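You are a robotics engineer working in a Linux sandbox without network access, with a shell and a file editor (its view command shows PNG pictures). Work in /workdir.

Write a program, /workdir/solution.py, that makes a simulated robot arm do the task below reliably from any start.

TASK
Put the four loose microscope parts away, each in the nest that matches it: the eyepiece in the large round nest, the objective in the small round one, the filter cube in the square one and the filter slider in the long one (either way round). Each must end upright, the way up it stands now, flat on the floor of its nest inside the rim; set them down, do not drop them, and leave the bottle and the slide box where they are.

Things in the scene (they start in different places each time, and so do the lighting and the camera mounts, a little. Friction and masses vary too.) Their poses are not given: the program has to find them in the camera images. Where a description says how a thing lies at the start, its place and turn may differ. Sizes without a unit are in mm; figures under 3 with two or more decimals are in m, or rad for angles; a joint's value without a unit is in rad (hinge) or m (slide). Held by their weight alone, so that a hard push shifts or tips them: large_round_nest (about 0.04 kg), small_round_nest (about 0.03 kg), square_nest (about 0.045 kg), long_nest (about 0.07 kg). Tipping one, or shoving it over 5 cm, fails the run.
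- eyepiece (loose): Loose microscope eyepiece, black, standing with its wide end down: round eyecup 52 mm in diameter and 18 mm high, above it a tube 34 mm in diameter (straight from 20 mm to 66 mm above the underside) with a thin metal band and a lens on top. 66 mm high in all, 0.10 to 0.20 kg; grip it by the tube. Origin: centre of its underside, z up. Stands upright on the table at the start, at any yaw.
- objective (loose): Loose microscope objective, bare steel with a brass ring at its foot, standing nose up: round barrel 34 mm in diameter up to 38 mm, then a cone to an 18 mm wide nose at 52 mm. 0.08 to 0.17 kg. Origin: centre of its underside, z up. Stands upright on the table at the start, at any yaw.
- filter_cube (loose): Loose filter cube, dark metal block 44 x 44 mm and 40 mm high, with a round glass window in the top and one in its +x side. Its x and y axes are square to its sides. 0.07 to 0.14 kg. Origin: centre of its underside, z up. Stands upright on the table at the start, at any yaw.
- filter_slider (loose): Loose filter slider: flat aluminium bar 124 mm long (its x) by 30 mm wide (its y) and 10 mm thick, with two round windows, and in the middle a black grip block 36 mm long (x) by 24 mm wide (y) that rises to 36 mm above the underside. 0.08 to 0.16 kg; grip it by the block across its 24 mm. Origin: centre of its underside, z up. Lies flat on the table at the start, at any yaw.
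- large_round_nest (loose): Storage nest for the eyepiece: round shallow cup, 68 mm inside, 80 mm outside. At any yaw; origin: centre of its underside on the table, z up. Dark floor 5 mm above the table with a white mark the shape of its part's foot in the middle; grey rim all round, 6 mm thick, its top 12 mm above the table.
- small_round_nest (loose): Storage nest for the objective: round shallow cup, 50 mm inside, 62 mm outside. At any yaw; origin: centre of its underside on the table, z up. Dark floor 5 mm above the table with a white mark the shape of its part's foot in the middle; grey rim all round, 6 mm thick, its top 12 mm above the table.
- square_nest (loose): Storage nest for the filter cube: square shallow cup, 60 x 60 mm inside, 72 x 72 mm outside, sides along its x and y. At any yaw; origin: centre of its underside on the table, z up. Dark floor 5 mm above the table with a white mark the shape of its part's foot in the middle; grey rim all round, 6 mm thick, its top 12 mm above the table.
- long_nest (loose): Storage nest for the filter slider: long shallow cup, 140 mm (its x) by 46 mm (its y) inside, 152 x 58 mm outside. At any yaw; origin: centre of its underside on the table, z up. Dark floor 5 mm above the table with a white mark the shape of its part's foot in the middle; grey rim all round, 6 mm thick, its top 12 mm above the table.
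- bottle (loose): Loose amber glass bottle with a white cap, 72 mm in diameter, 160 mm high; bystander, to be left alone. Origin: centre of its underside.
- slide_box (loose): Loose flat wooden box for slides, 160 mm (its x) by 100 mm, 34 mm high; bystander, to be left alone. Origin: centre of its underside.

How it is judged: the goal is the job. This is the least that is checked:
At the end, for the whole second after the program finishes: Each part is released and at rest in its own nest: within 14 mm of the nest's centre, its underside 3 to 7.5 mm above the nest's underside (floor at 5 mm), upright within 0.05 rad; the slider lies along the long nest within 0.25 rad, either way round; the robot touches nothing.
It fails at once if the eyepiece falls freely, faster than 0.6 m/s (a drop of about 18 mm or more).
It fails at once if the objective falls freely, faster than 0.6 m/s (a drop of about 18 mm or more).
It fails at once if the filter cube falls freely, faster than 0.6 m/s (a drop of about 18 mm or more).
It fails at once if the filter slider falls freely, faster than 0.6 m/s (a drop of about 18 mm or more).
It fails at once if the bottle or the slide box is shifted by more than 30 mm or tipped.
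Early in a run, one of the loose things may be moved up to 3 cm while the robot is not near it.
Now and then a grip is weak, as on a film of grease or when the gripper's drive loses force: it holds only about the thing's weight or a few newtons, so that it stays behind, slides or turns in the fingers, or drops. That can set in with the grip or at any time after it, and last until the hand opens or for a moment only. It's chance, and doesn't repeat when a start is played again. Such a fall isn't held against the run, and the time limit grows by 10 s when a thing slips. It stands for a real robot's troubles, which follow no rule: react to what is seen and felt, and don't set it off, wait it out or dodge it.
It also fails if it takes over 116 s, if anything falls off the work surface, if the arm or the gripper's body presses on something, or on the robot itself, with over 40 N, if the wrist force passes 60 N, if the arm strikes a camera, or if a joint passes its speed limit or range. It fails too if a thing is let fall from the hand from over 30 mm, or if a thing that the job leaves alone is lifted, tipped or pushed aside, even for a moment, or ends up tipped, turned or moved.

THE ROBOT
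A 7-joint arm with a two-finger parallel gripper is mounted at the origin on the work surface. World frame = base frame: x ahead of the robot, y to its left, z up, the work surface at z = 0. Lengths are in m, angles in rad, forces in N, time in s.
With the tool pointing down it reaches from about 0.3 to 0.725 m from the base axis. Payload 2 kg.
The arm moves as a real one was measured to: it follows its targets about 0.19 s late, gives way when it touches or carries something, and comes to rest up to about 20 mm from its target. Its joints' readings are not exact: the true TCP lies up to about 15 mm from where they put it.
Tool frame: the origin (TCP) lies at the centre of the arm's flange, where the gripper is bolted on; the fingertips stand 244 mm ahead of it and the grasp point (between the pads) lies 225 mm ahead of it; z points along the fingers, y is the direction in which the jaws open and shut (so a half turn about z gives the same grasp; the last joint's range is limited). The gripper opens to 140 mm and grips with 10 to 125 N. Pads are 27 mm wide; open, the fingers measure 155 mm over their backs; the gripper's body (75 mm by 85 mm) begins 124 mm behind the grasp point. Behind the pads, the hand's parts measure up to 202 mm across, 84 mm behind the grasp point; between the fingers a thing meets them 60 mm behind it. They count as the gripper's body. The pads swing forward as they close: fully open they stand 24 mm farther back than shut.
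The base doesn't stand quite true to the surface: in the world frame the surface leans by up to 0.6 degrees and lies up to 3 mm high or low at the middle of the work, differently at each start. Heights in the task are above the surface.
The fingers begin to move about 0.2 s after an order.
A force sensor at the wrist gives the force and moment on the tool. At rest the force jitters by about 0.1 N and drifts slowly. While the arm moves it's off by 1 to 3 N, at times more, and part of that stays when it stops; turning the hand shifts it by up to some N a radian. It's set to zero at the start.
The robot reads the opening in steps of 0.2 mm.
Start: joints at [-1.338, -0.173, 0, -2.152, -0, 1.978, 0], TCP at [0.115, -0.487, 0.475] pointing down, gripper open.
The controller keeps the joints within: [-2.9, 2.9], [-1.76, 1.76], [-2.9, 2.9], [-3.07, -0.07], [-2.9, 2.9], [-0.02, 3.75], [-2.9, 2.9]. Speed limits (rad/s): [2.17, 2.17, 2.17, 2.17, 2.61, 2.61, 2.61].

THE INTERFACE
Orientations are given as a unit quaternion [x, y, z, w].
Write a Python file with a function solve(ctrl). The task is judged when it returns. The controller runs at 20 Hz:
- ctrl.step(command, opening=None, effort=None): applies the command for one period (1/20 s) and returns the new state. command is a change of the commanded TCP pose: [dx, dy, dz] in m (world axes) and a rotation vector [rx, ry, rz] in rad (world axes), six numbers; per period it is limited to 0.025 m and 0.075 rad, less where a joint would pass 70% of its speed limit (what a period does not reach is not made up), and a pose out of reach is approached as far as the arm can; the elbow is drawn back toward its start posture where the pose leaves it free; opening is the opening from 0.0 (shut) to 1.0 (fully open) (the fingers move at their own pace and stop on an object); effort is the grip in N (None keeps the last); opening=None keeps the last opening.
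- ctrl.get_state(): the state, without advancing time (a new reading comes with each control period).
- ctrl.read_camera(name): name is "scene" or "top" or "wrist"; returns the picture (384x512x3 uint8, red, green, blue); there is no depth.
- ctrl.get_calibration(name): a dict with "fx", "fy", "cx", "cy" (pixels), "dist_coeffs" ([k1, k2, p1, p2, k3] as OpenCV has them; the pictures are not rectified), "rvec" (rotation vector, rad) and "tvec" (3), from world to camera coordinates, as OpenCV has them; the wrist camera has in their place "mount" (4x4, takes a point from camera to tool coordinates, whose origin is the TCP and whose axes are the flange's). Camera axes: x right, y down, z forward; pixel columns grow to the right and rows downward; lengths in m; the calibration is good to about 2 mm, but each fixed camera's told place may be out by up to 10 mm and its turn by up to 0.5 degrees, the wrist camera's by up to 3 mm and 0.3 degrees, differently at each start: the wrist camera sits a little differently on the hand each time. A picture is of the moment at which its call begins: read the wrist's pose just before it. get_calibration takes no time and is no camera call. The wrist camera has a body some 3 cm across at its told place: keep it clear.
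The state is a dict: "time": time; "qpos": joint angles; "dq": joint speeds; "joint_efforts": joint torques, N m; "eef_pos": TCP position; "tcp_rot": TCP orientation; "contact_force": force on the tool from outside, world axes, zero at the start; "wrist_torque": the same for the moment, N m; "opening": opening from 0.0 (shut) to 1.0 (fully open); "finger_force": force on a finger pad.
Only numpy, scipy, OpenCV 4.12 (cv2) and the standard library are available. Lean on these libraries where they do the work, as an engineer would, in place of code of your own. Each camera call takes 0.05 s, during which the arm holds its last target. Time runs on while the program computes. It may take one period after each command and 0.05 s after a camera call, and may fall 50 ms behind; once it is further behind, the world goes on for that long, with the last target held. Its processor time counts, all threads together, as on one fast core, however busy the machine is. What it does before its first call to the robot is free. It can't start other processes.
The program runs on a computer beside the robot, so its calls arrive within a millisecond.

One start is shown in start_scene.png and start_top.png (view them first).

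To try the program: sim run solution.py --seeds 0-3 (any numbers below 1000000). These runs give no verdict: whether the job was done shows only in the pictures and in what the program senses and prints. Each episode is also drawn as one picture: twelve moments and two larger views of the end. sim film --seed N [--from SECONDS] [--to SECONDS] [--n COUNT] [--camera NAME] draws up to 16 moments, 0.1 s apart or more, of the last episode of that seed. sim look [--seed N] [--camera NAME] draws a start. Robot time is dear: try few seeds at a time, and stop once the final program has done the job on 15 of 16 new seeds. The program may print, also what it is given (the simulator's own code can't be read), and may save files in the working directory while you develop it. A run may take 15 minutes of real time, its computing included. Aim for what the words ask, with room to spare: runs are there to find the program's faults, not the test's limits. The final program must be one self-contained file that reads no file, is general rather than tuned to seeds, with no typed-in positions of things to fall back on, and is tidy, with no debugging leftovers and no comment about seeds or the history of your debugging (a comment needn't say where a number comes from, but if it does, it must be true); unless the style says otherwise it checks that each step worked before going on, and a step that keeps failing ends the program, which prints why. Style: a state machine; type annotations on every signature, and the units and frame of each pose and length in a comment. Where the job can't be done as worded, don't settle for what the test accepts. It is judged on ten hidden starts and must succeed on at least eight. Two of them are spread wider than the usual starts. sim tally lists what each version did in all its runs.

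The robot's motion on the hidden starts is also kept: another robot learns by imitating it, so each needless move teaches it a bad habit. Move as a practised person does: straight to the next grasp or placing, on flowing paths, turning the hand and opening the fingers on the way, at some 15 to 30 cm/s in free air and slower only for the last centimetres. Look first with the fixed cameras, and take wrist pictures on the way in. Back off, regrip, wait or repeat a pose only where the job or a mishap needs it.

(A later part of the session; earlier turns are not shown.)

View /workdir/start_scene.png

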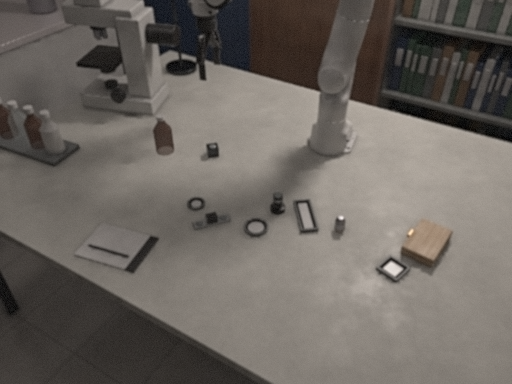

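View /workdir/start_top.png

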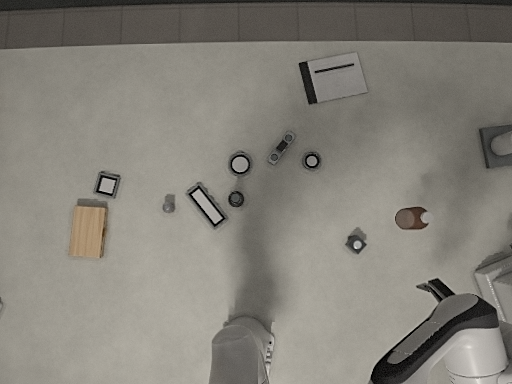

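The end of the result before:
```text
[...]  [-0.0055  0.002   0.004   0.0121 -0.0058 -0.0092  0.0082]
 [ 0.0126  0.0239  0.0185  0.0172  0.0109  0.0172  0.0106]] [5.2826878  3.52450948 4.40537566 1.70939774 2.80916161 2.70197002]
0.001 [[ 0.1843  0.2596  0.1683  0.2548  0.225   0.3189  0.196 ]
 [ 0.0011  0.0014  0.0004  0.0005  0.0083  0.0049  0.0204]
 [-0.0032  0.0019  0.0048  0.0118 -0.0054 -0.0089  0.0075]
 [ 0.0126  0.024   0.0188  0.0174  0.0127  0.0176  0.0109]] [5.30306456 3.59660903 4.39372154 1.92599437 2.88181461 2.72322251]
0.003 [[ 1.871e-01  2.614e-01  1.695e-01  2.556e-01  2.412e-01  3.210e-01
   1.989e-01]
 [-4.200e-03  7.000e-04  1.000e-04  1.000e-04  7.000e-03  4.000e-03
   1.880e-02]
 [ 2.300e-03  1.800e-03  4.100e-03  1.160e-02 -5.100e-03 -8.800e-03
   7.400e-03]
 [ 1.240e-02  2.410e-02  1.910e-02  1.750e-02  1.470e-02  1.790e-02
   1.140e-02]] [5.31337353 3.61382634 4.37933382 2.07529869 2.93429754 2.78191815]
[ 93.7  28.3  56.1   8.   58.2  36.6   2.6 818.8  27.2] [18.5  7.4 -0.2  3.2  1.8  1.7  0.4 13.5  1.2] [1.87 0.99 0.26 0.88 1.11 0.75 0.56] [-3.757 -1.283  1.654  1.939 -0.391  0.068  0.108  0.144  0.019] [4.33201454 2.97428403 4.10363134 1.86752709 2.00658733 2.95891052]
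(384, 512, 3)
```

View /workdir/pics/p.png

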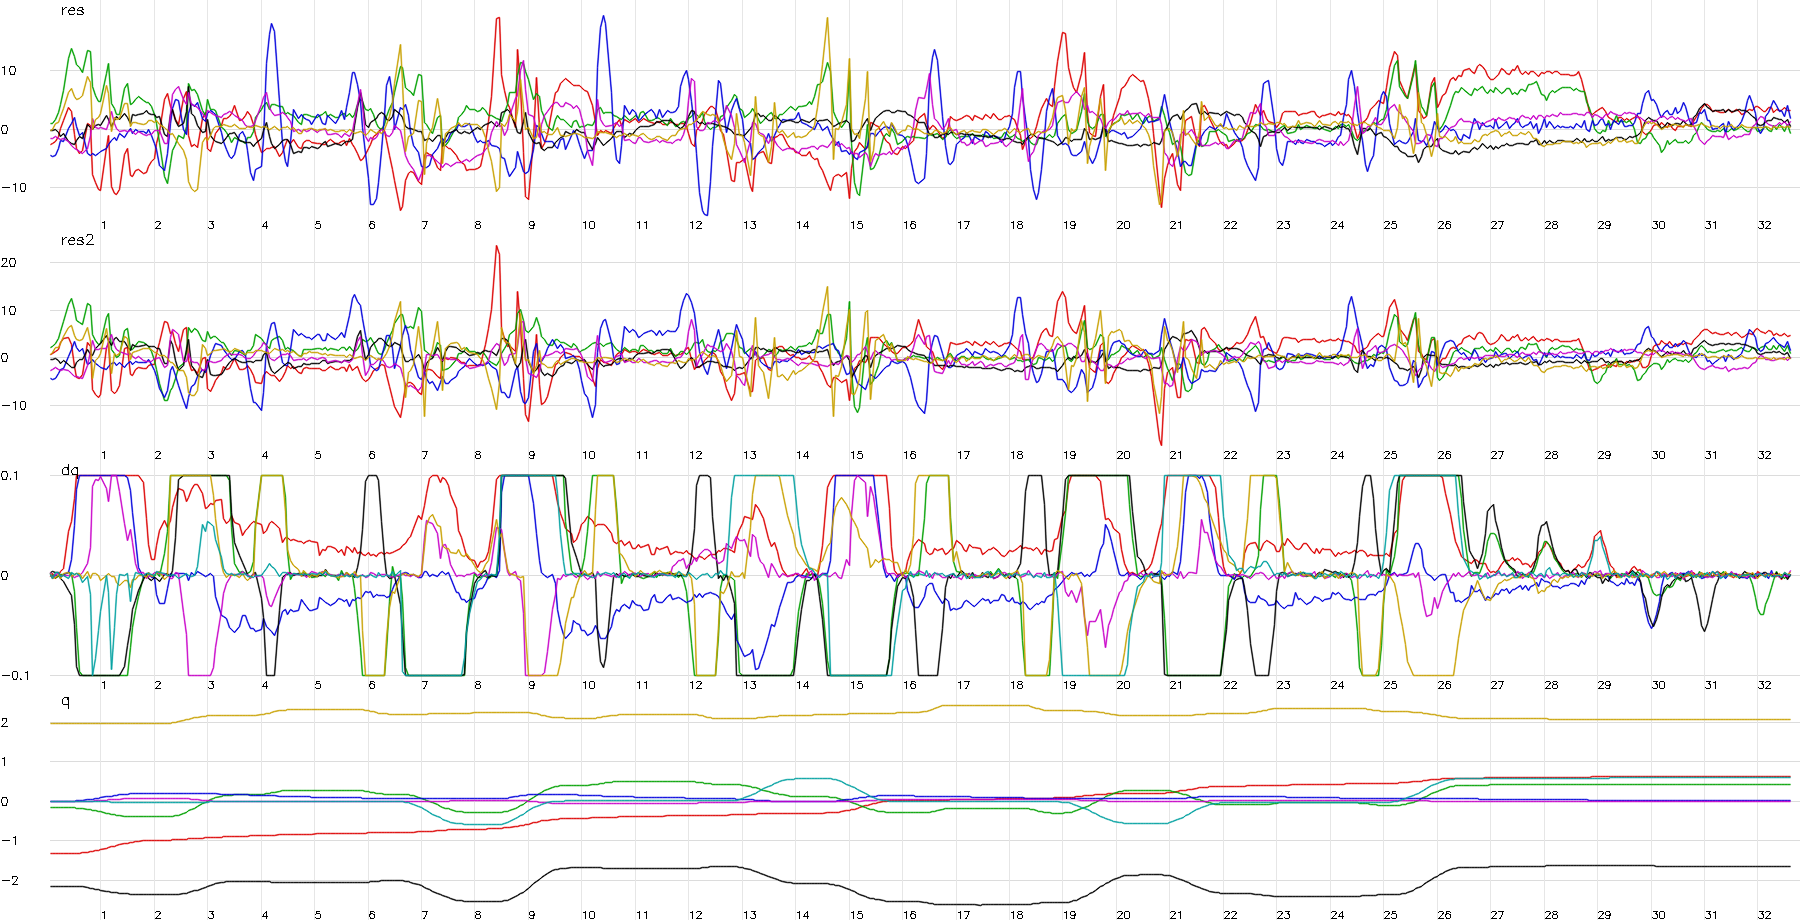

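```bash
cd /workdir/dev; cat > p1_vision.py <<'E'
"""Put four microscope parts into their nests.

The fixed cameras find everything once; the wrist camera steers each grasp and placing, and watches the part in
the hand; the wrist force tells when a part stands on its nest's floor. `Job` is the state machine.

Units are m, rad, s and N; picture coordinates are in px. A pose is a 4x4 matrix that takes points from a thing's
own frame into the frame named. Frames: "world" is the base frame as the joint readings give it; "map" is the base
frame as the top camera gives it; "tool" has its origin at the TCP, z along the fingers and y across the jaws.
"""
from __future__ import annotations

import itertools
from collections.abc import Callable, Sequence
from dataclasses import dataclass, field
from enum import Enum, auto
from typing import Any

import cv2
import numpy as np
from scipy.ndimage import uniform_filter1d
from scipy.optimize import linear_sum_assignment
from scipy.spatial.transform import Rotation

Array = np.ndarray
cv2.setNumThreads(1)


class JobError(Exception):
    """A step kept failing; the message says why."""


# ---------------------------------------------------------------------------------------------------- geometry

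def make_pose(position: Sequence[float], yaw: float = 0.0) -> Array:
    """Upright pose from a position (m) and a yaw (rad), in the frame these are given in."""
    c, s = np.cos(yaw), np.sin(yaw)
    return np.array([[c, -s, 0, position[0]], [s, c, 0, position[1]], [0, 0, 1, position[2]], [0, 0, 0, 1.0]])


def transform(pose: Array, points: Array) -> Array:
    """Points (m) taken from the pose's own frame into its parent frame."""
    return points @ pose[:3, :3].T + pose[:3, 3]


def nudged(pose: Array, step: Array) -> Array:
    """The pose shifted by step[:3] (m) and turned about its origin by step[3:] (rad), in its parent's axes."""
    result = pose.copy()
    result[:3, :3] = cv2.Rodrigues(step[3:])[0] @ pose[:3, :3]
    result[:3, 3] += step[:3]
    return result


def difference(pose: Array, base: Array) -> Array:
    """The step (m, rad; parent's axes) that nudges `base` onto `pose`."""
    return np.r_[pose[:3, 3] - base[:3, 3], cv2.Rodrigues(pose[:3, :3] @ base[:3, :3].T)[0].ravel()]


def yaw_of(pose: Array) -> float:
    """Heading (rad) of the pose's x axis in its parent frame."""
    return float(np.arctan2(pose[1, 0], pose[0, 0]))


def wrap(angle: float, period: float = 2 * np.pi) -> float:
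    """The angle (rad) brought within half a period of zero."""
    return (angle + period / 2) % period - period / 2


def length(vector: Array) -> float:
    return float(np.linalg.norm(vector))


# ------------------------------------------------------------------------------------------------------ shapes

@dataclass(frozen=True)
class Outline:
    """Closed curve in a thing's xy plane: samples (m), their outward normals, and the corners (m) to draw it by."""
    points: Array
    normals: Array
    corners: Array


def circle(radius: float, x: float = 0.0) -> Outline:
    """Circle of `radius` (m) centred `x` (m) along the thing's x axis."""
    angles = np.linspace(0, 2 * np.pi, int(np.clip(radius * 2400, 24, 56)), endpoint=False)
    normals = np.c_[np.cos(angles), np.sin(angles)]
    points = normals * radius + [x, 0.0]
    return Outline(points, normals, points)


def rectangle(size_x: float, size_y: float) -> Outline:
    """Centred rectangle; sizes in m along the thing's axes."""
    corners = np.array([[1, -1], [1, 1], [-1, 1], [-1, -1]]) * [size_x / 2, size_y / 2]
    points, normals = [], []
    for start, end in zip(corners, np.roll(corners, -1, axis=0)):
        side = length(end - start)
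        count = int(np.clip(side / 0.0035, 8, 20))
        points.append(start + np.outer(np.linspace(0.002, side - 0.002, count), (end - start) / side))
        normals.append(np.tile([(end - start)[1] / side, -(end - start)[0] / side], (count, 1)))
    return Outline(np.vstack(points), np.vstack(normals), corners)


@dataclass(frozen=True)
class Layer:
    """An outline swept upward. Layers are listed bottom first, and a later one hides an earlier one."""
    outline: Outline
    bottom: float               # m, thing's frame
    top: float                  # m, thing's frame; below `bottom` for a hollow
    shade: float                # typical brightness as a share of the table's
    contrast: int | None = 0    # at its edge: +1 brighter inside, -1 darker inside, 0 either, None not to be used
    taper: float = 1.0          # size of the top as a share of the bottom's

    def corners(self) -> Array:
        """Corners (m, thing's frame) of the bottom and then of the top."""
        flat, ones = self.outline.corners, np.ones(len(self.outline.corners))
        return np.vstack([np.c_[flat, ones * self.bottom], np.c_[flat * self.taper, ones * self.top]])


@dataclass(frozen=True, eq=False)
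class Shape:
    """What a thing looks like and how much room it takes."""
    name: str
    layers: tuple[Layer, ...]
    symmetry: float             # rad after which it looks the same; 0 if it is round
    size: tuple[float, float, float]  # m, along its own x, y and z

    def yaws(self, spacing: float) -> Array:
        """Yaws (rad), about `spacing` (rad) apart, that cover all its different looks."""
        return np.linspace(0, self.symmetry, max(1, round(self.symmetry / spacing)), endpoint=False)


NEST_FLOOR = 0.005  # m above the nest's underside
NEST_RIM = 0.012    # m above the nest's underside


def nest_shape(name: str, outline: Callable[[float], Outline], symmetry: float, x: float, y: float) -> Shape:
    """Nest for a foot of x by y (m); `outline` gives that foot widened all round by a margin (m)."""
    return Shape(name, (Layer(outline(0.014), 0.0, NEST_RIM, 0.55, None),
                        Layer(outline(0.008), NEST_RIM, NEST_FLOOR, 0.22, -1),
                        Layer(outline(0.0), NEST_FLOOR, NEST_FLOOR, 1.2, +1)),
                 symmetry, (x + 0.028, y + 0.028, NEST_RIM))


EYEPIECE = Shape("eyepiece", (Layer(circle(0.026), 0.0, 0.018, 0.3, -1),
                              Layer(circle(0.017), 0.018, 0.066, 0.3, -1),
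                              Layer(circle(0.014), 0.0665, 0.0665, 0.5, +1)), 0.0, (0.052, 0.052, 0.066))
OBJECTIVE = Shape("objective", (Layer(circle(0.017), 0.0, 0.038, 0.68),
                                Layer(circle(0.017), 0.038, 0.052, 0.72, None, 9 / 17),
                                Layer(circle(0.009), 0.052, 0.052, 0.9)), 0.0, (0.034, 0.034, 0.052))
CUBE = Shape("filter cube", (Layer(rectangle(0.044, 0.044), 0.0, 0.040, 0.35, -1),
                             Layer(circle(0.014), 0.0405, 0.0405, 1.0, +1)), np.pi / 2, (0.044, 0.044, 0.040))
SLIDER = Shape("filter slider", (Layer(rectangle(0.124, 0.030), 0.0, 0.010, 0.85),
                                 Layer(circle(0.011, 0.040), 0.0105, 0.0105, 0.45, -1),
                                 Layer(circle(0.011, -0.040), 0.0105, 0.0105, 0.45, -1),
                                 Layer(rectangle(0.036, 0.024), 0.010, 0.036, 0.3, -1)), np.pi, (0.124, 0.030, 0.036))
LARGE_NEST = nest_shape("large round nest", lambda m: circle(0.026 + m), 0.0, 0.052, 0.052)
SMALL_NEST = nest_shape("small round nest", lambda m: circle(0.017 + m), 0.0, 0.034, 0.034)
SQUARE_NEST = nest_shape("square nest", lambda m: rectangle(0.044 + 2 * m, 0.044 + 2 * m), np.pi / 2, 0.044, 0.044)
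LONG_NEST = nest_shape("long nest", lambda m: rectangle(0.124 + 2 * m, 0.030 + 2 * m), np.pi, 0.124, 0.030)
BOTTLE = Shape("bottle", (Layer(circle(0.036), 0.0, 0.115, 0.5),), 0.0, (0.072, 0.072, 0.160))
SLIDE_BOX = Shape("slide box", (Layer(rectangle(0.160, 0.100), 0.0, 0.034, 1.0),), np.pi, (0.160, 0.100, 0.034))


# ---------------------------------------------------------------------------------------------------- pictures

class Lens:
    """A camera's optics; it straightens pictures so that a pinhole model fits them."""

    def __init__(self, calibration: dict[str, Any]) -> None:
        self.focal = np.array([calibration["fx"], calibration["fy"]])   # px
        self.centre = np.array([calibration["cx"], calibration["cy"]])  # px
        matrix = np.array([[self.focal[0], 0, self.centre[0]], [0, self.focal[1], self.centre[1]], [0, 0, 1]])
        self.maps = cv2.initUndistortRectifyMap(matrix, np.asarray(calibration["dist_coeffs"], float), None, matrix,
                                                (512, 384), cv2.CV_16SC2)

    def straighten(self, picture: Array) -> Array:
        return cv2.remap(picture, *self.maps, cv2.INTER_LINEAR, borderMode=cv2.BORDER_REPLICATE)


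@dataclass
class View:
    """A lens at a pose; all poses and points passed to it are in that pose's parent frame."""
    lens: Lens
    pose: Array

    def project(self, points: Array) -> Array:
        """Pixels of points (m)."""
        local = (points - self.pose[:3, 3]) @ self.pose[:3, :3]
        return local[..., :2] / np.maximum(local[..., 2:], 0.01) * self.lens.focal + self.lens.centre

    def at_height(self, pixel: Array, height: float) -> Array:
        """The point (m) seen at `pixel` whose z is `height` (m)."""
        ray = self.pose[:3, :3] @ np.r_[(pixel - self.lens.centre) / self.lens.focal, 1.0]
        return self.pose[:3, 3] + ray * (height - self.pose[2, 3]) / ray[2]

    def scale(self, point: Array) -> float:
        """Pixels per m at a point (m)."""
        return float(self.lens.focal[0] / max((point - self.pose[:3, 3]) @ self.pose[:3, 2], 0.01))


def fill_hull(canvas: Array, pixels: Array, value: float) -> None:
    """Paint the convex hull of `pixels` onto the canvas."""
    hull = cv2.convexHull(np.round(np.clip(pixels, -4000, 4000) * 16).astype(np.int32))
    cv2.fillConvexPoly(canvas, hull, value, cv2.LINE_8, 4)


# ------------------------------------------------------------------------- finding things with the fixed cameras

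REACH = (0.27, 0.78)  # m from the base axis: the ring in which things are looked for


class Overview:
    """One picture from a fixed camera, searched by comparing it with drawings of the shapes."""

    def __init__(self, calibration: dict[str, Any], lens: Lens, picture: Array) -> None:
        to_camera = np.eye(4)
        to_camera[:3, :3] = cv2.Rodrigues(np.asarray(calibration["rvec"], float))[0]
        to_camera[:3, 3] = calibration["tvec"]
        self.view = View(lens, np.linalg.inv(to_camera))
        self.colour = lens.straighten(picture)
        grey = cv2.cvtColor(self.colour, cv2.COLOR_RGB2GRAY)
        table = cv2.resize(cv2.medianBlur(grey[::2, ::2].copy(), 27), grey.shape[::-1])
        self.shade = cv2.GaussianBlur(grey / np.maximum(table, 1).astype(np.float32), (0, 0), 0.7)

    def spots(self) -> list[Array]:
        """Places (m, on the table, map frame) within reach where sharp detail stands out from the table."""
        detail = np.abs(self.shade - cv2.GaussianBlur(self.shade, (0, 0), 3.0))
        detail = cv2.GaussianBlur(detail, (0, 0), 5.0)
        peaks = (detail >= cv2.dilate(detail, np.ones((13, 13)))) & (detail > 1.5 * np.median(detail))
        rows, columns = np.nonzero(peaks)
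        order = np.argsort(-detail[rows, columns])
        places = [self.view.at_height(np.array([columns[i], rows[i]]), 0.015) * [1, 1, 0] for i in order]
        return [p for p in places if REACH[0] < length(p) < REACH[1] and p[0] > 0.1]

    def match(self, shape: Shape, place: Array, yaws: Sequence[float], radius: float) -> tuple[float, Array]:
        """Best correlation, and its pose (map frame), for the shape within `radius` (m) of `place` (m, map frame)."""
        reach = int(radius * self.view.scale(place)) + 1
        best = (-1.0, make_pose(place))
        for yaw in yaws:
            pose = make_pose(place, yaw)
            layers = [self.view.project(transform(pose, layer.corners())) for layer in shape.layers]
            low = np.floor(np.vstack(layers).min(axis=0)).astype(int) - 4
            width, height = np.ceil(np.vstack(layers).max(axis=0)).astype(int) + 5 - low
            canvas = np.ones((height * 3, width * 3), np.float32)
            for layer, pixels in zip(shape.layers, layers):
                fill_hull(canvas, (pixels - low) * 3 + 1, layer.shade)
            drawing = cv2.GaussianBlur(cv2.resize(canvas, (width, height), interpolation=cv2.INTER_AREA), (0, 0), 0.8)
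            patch = cv2.getRectSubPix(self.shade, (width + 2 * reach, height + 2 * reach),
                                      (low[0] + (width - 1) / 2, low[1] + (height - 1) / 2))
            _, likeness, _, (u, v) = cv2.minMaxLoc(cv2.matchTemplate(patch, drawing, cv2.TM_CCOEFF_NORMED))
            gain = likeness * patch[v:v + height, u:u + width].std() / drawing.std()
            score = likeness * min(1.0, 1.6 * gain, 1.5 / max(gain, 1e-3))  # too faint or too bold counts against it
            if score > best[0]:
                found = self.view.at_height(self.view.project(place) + [u - reach, v - reach], place[2])
                best = (score, make_pose(found, yaw))
        return best

    def bystanders(self) -> dict[Shape, Array]:
        """Poses (map frame) of those of the bottle and the slide box that show, told by their warm colours."""
        red, green, blue = cv2.split(np.log(cv2.blur(self.colour, (3, 3)).astype(np.float32) + 8))
        warmth, redness = (tint - np.median(tint[::4, ::4]) for tint in (red - blue, red - green))
        mask = cv2.morphologyEx((warmth > 0.16).astype(np.uint8), cv2.MORPH_OPEN, np.ones((3, 3)))
        found = {}
        for contour in sorted(cv2.findContours(mask, cv2.RETR_EXTERNAL, cv2.CHAIN_APPROX_SIMPLE)[0],
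                              key=cv2.contourArea):
            pixels = contour[:, 0]
            u, v = pixels.mean(axis=0).astype(int)
            if cv2.contourArea(contour) < 300 or length(self.view.at_height(np.array([u, v]), 0.05)[:2]) > 0.85:
                continue
            is_bottle = redness[v, u] > 0.6 * warmth[v, u]
            height = 0.0 if is_bottle else SLIDE_BOX.size[2]
            border = np.array([self.view.at_height(pixel, height)[:2] for pixel in pixels], np.float32)
            if is_bottle:  # it leans away from the camera in the picture, so its foot is at the near end
                away = border.mean(axis=0) - self.view.pose[:2, 3]
                axes = np.array([away, [-away[1], away[0]]]) / length(away)
                along, across = axes @ border.T
                foot = np.array([along.min() + BOTTLE.size[0] / 2, (across.min() + across.max()) / 2]) @ axes
                found[BOTTLE] = make_pose([*foot, 0.0])
            else:
                centre, sides, degrees = cv2.minAreaRect(border)
                found[SLIDE_BOX] = make_pose([*centre, 0.0], np.radians(degrees + 90 * (sides[0] < sides[1])))
        return found


def survey(top: Overview, scene: Overview, shapes: Sequence[Shape]) -> dict[Shape, tuple[float, Array]]:
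    """Score (0 to 1) and pose (map frame) of each shape; both cameras vote and no two shapes share a place."""
    places: list[Array] = []
    options: dict[tuple[int, int], tuple[float, Array]] = {}
    for spot in top.spots()[:24]:
        for row, shape in enumerate(shapes):
            score, pose = top.match(shape, spot, shape.yaws(0.35), 0.02 + 0.25 * shape.size[0])
            if score < 0.3:
                continue
            if shape.symmetry:
                score, pose = top.match(shape, pose[:3, 3], yaw_of(pose) + np.linspace(-0.14, 0.14, 5), 0.006)
            score = (score + scene.match(shape, pose[:3, 3], [yaw_of(pose)], 0.035)[0]) / 2
            column = next((i for i, p in enumerate(places) if length(p - pose[:3, 3]) < 0.03), len(places))
            if column == len(places):
                places.append(pose[:3, 3])
            if score > options.get((row, column), (0.0,))[0]:
                options[row, column] = (score, pose)
    scores = np.zeros((len(shapes), len(places) + len(shapes)))
    for key, (score, _) in options.items():
        scores[key] = score
    chosen = zip(*linear_sum_assignment(scores, maximize=True))
    return {shapes[row]: options.get((row, column), (0.0, np.eye(4))) for row, column in chosen}

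E
cat > t_survey.py <<'E'
import sys,glob,pickle,time,importlib
import numpy as np,cv2
sys.path.insert(0,'..'); S=importlib.import_module(sys.argv[1])
shapes=[S.EYEPIECE,S.OBJECTIVE,S.CUBE,S.SLIDER,S.LARGE_NEST,S.SMALL_NEST,S.SQUARE_NEST,S.LONG_NEST]
ims=[]
for f in sorted(glob.glob('start*.pkl')):
    d=pickle.load(open(f,'rb')); t=time.process_time()
    top,sc=[S.Overview(d['c_'+n],S.Lens(d['c_'+n]),d[n]) for n in('top','scene')]
    r=S.survey(top,sc,shapes); b=top.bystanders(); t=time.process_time()-t
    print(f,f'{t:.2f}s',len(top.spots()),[f'{r[s][0]:.2f}' for s in shapes],{k.name:v[:2,3].round(3) for k,v in b.items()})
    im=cv2.resize(top.colour,None,fx=2,fy=2)
    for s,p in [(s,r[s][1]) for s in shapes]+list(b.items()):
        px=top.view.project(S.transform(p,s.layers[0].corners()))*2+.5
        cv2.polylines(im,[cv2.convexHull(px.astype(np.int32))],True,(255,0,0)); cv2.putText(im,s.name.replace('filter ','')[:6],tuple(px.max(0).astype(int)),0,.5,(255,255,0))
    for p in top.spots(): cv2.circle(im,tuple((top.view.project(p)*2).astype(int)),2,(0,255,0),-1)
    ims.append(im[160:580,60:960])
ims=ims[-8:]
cv2.imwrite('../pics/z.png',np.vstack([np.hstack(ims[r*2:r*2+2]) for r in range(4)])[...,::-1])
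E
python3 t_survey.py p1_vision
```

View /workdir/pics/z.png

```text
start0.pkl 0.63s 22 ['0.94', '0.80', '0.88', '0.91', '0.95', '0.94', '0.88', '0.94'] {'slide box': array([0.36 , 0.516])}
start1.pkl 0.54s 18 ['0.93', '0.83', '0.89', '0.91', '0.92', '0.92', '0.92', '0.90'] {'bottle': array([ 0.37 , -0.515]), 'slide box': array([0.329, 0.495])}
start2.pkl 0.48s 16 ['0.94', '0.83', '0.88', '0.93', '0.94', '0.94', '0.92', '0.94'] {'bottle': array([ 0.417, -0.554]), 'slide box': array([0.337, 0.485])}
start3.pkl 0.51s 17 ['0.94', '0.90', '0.86', '0.91', '0.94', '0.94', '0.93', '0.91'] {'bottle': array([ 0.397, -0.567]), 'slide box': array([0.375, 0.474])}
start4.pkl 0.51s 17 ['0.93', '0.85', '0.86', '0.89', '0.94', '0.95', '0.94', '0.96'] {'bottle': array([ 0.359, -0.537]), 'slide box': array([0.332, 0.503])}
start5.pkl 0.53s 18 ['0.93', '0.80', '0.86', '0.94', '0.95', '0.95', '0.92', '0.93'] {'slide box': array([0.387, 0.497])}
start6.pkl 0.48s 16 ['0.92', '0.81', '0.89', '0.94', '0.88', '0.91', '0.91', '0.94'] {'slide box': array([0.398, 0.521])}
start7.pkl 0.49s 17 ['0.91', '0.65', '0.91', '0.92', '0.94', '0.96', '0.95', '0.93'] {'slide box': array([0.394, 0.472])}
```

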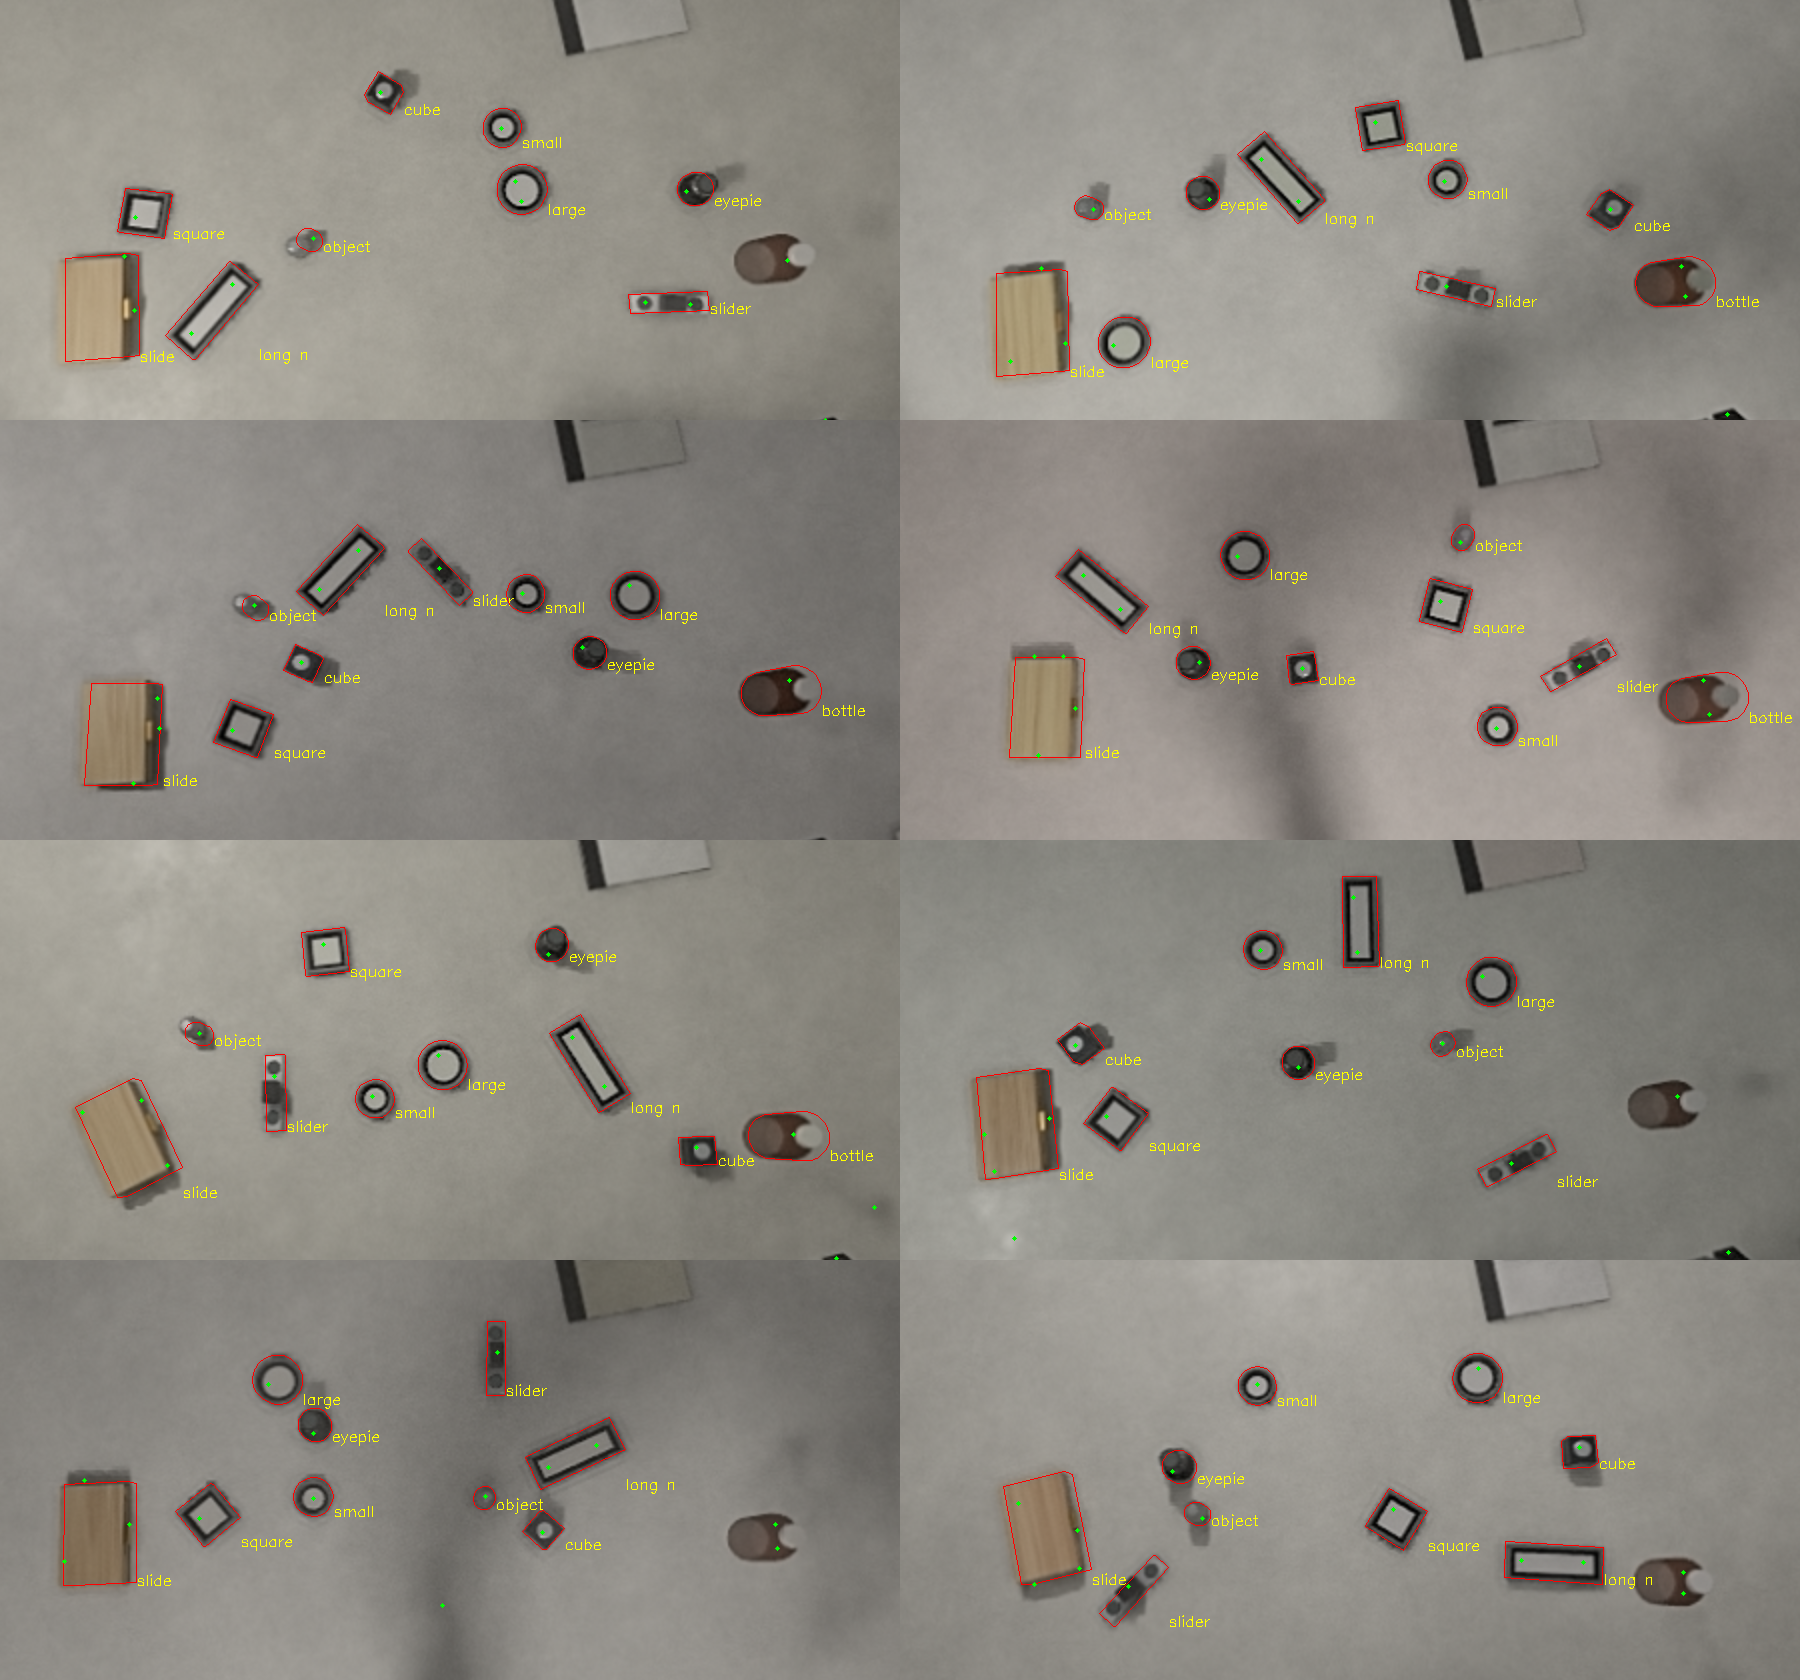

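```bash
cd /workdir/dev; cat > t2.py <<'E'
import sys,glob,pickle,time,importlib
import numpy as np,cv2
import p1_vision as S
shapes=[S.EYEPIECE,S.OBJECTIVE,S.CUBE,S.SLIDER,S.LARGE_NEST,S.SMALL_NEST,S.SQUARE_NEST,S.LONG_NEST]
ims=[]
for f in sorted(glob.glob('start*.pkl')):
    d=pickle.load(open(f,'rb'))
    top,sc=[S.Overview(d['c_'+n],S.Lens(d['c_'+n]),d[n]) for n in('top','scene')]
    r=S.survey(top,sc,shapes)
    o=[]
    for s in shapes:
        p=r[s][1];a,q=sc.match(s,p[:3,3],[S.yaw_of(p)],.035);o.append((q-p)[:2,3]*1e3)
        if s is S.OBJECTIVE: print('obj top/scene',round(2*r[s][0]-a,2),round(a,2),end=' ')
    print(np.round(o).astype(int).tolist())
    red, green, blue = cv2.split(np.log(cv2.blur(top.colour, (3, 3)).astype(np.float32) + 8))
    w, rd = (t - np.median(t[::4, ::4]) for t in (red - blue, red - green))
    ims.append(np.hstack([np.clip(x[170:280,a:a+110]*500,0,255) for x in (w,rd) for a in (40,370)]))
    print('   box w,r',np.percentile(w[190:270,50:130],80).round(2),np.percentile(rd[190:270,50:130],80).round(2),'bottle',np.percentile(w[190:260,380:450],[90,98]).round(2),np.percentile(rd[190:260,380:450],[90,98]).round(2))
cv2.imwrite('../pics/z.png',cv2.resize(np.vstack([np.hstack(ims[r*2:r*2+2]) for r in range(4)]),None,fx=2,fy=2))
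E
python3 t2.py
```

View /workdir/pics/z.png

```text
obj top/scene 0.74 0.87 [[-17, 5], [-41, 13], [-24, 0], [-22, -2], [-24, 0], [-20, -2], [-31, -2], [-31, -5]]
   box w,r 0.22 0.08 bottle [0.14 0.32] [0.1  0.22]
obj top/scene 0.8 0.87 [[23, -6], [28, -9], [25, -7], [24, -6], [23, -9], [25, -3], [25, -6], [21, -10]]
   box w,r 0.27 0.07 bottle [0.23 0.52] [0.15 0.32]
obj top/scene 0.8 0.86 [[2, 19], [-5, 25], [-1, 11], [-3, 14], [4, 26], [0, 20], [-2, 13], [-6, 11]]
   box w,r 0.26 0.09 bottle [0.21 0.54] [0.14 0.34]
obj top/scene 0.88 0.92 [[-9, -4], [-1, -9], [-7, -8], [1, -14], [-4, -2], [-7, -14], [-7, -9], [-9, 0]]
   box w,r 0.25 0.06 bottle [0.15 0.37] [0.1  0.25]
obj top/scene 0.79 0.92 [[6, 8], [15, 15], [11, 8], [10, 11], [9, 5], [12, 10], [7, 4], [7, 9]]
   box w,r 0.24 0.09 bottle [0.16 0.37] [0.11 0.24]
obj top/scene 0.69 0.9 [[-1, -8], [3, -15], [-6, -6], [6, -10], [6, -9], [0, -7], [-9, -11], [3, -5]]
   box w,r 0.27 0.12 bottle [0.12 0.28] [0.08 0.19]
obj top/scene 0.83 0.8 [[14, 0], [21, 5], [13, 0], [12, 5], [8, 1], [10, 1], [10, 0], [12, 0]]
   box w,r 0.29 0.12 bottle [0.11 0.23] [0.08 0.17]
obj top/scene 0.68 0.63 [[-10, 9], [-16, 11], [-7, 12], [-8, 14], [-10, 9], [-13, 7], [-11, 10], [-12, 10]]
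   box w,r 0.28 0.13 bottle [0.13 0.33] [0.1  0.23]
[ WARN:0@4.451] global loadsave.cpp:1063 imwrite_ Unsupported depth image for selected encoder is fallbacked to CV_8U.
```

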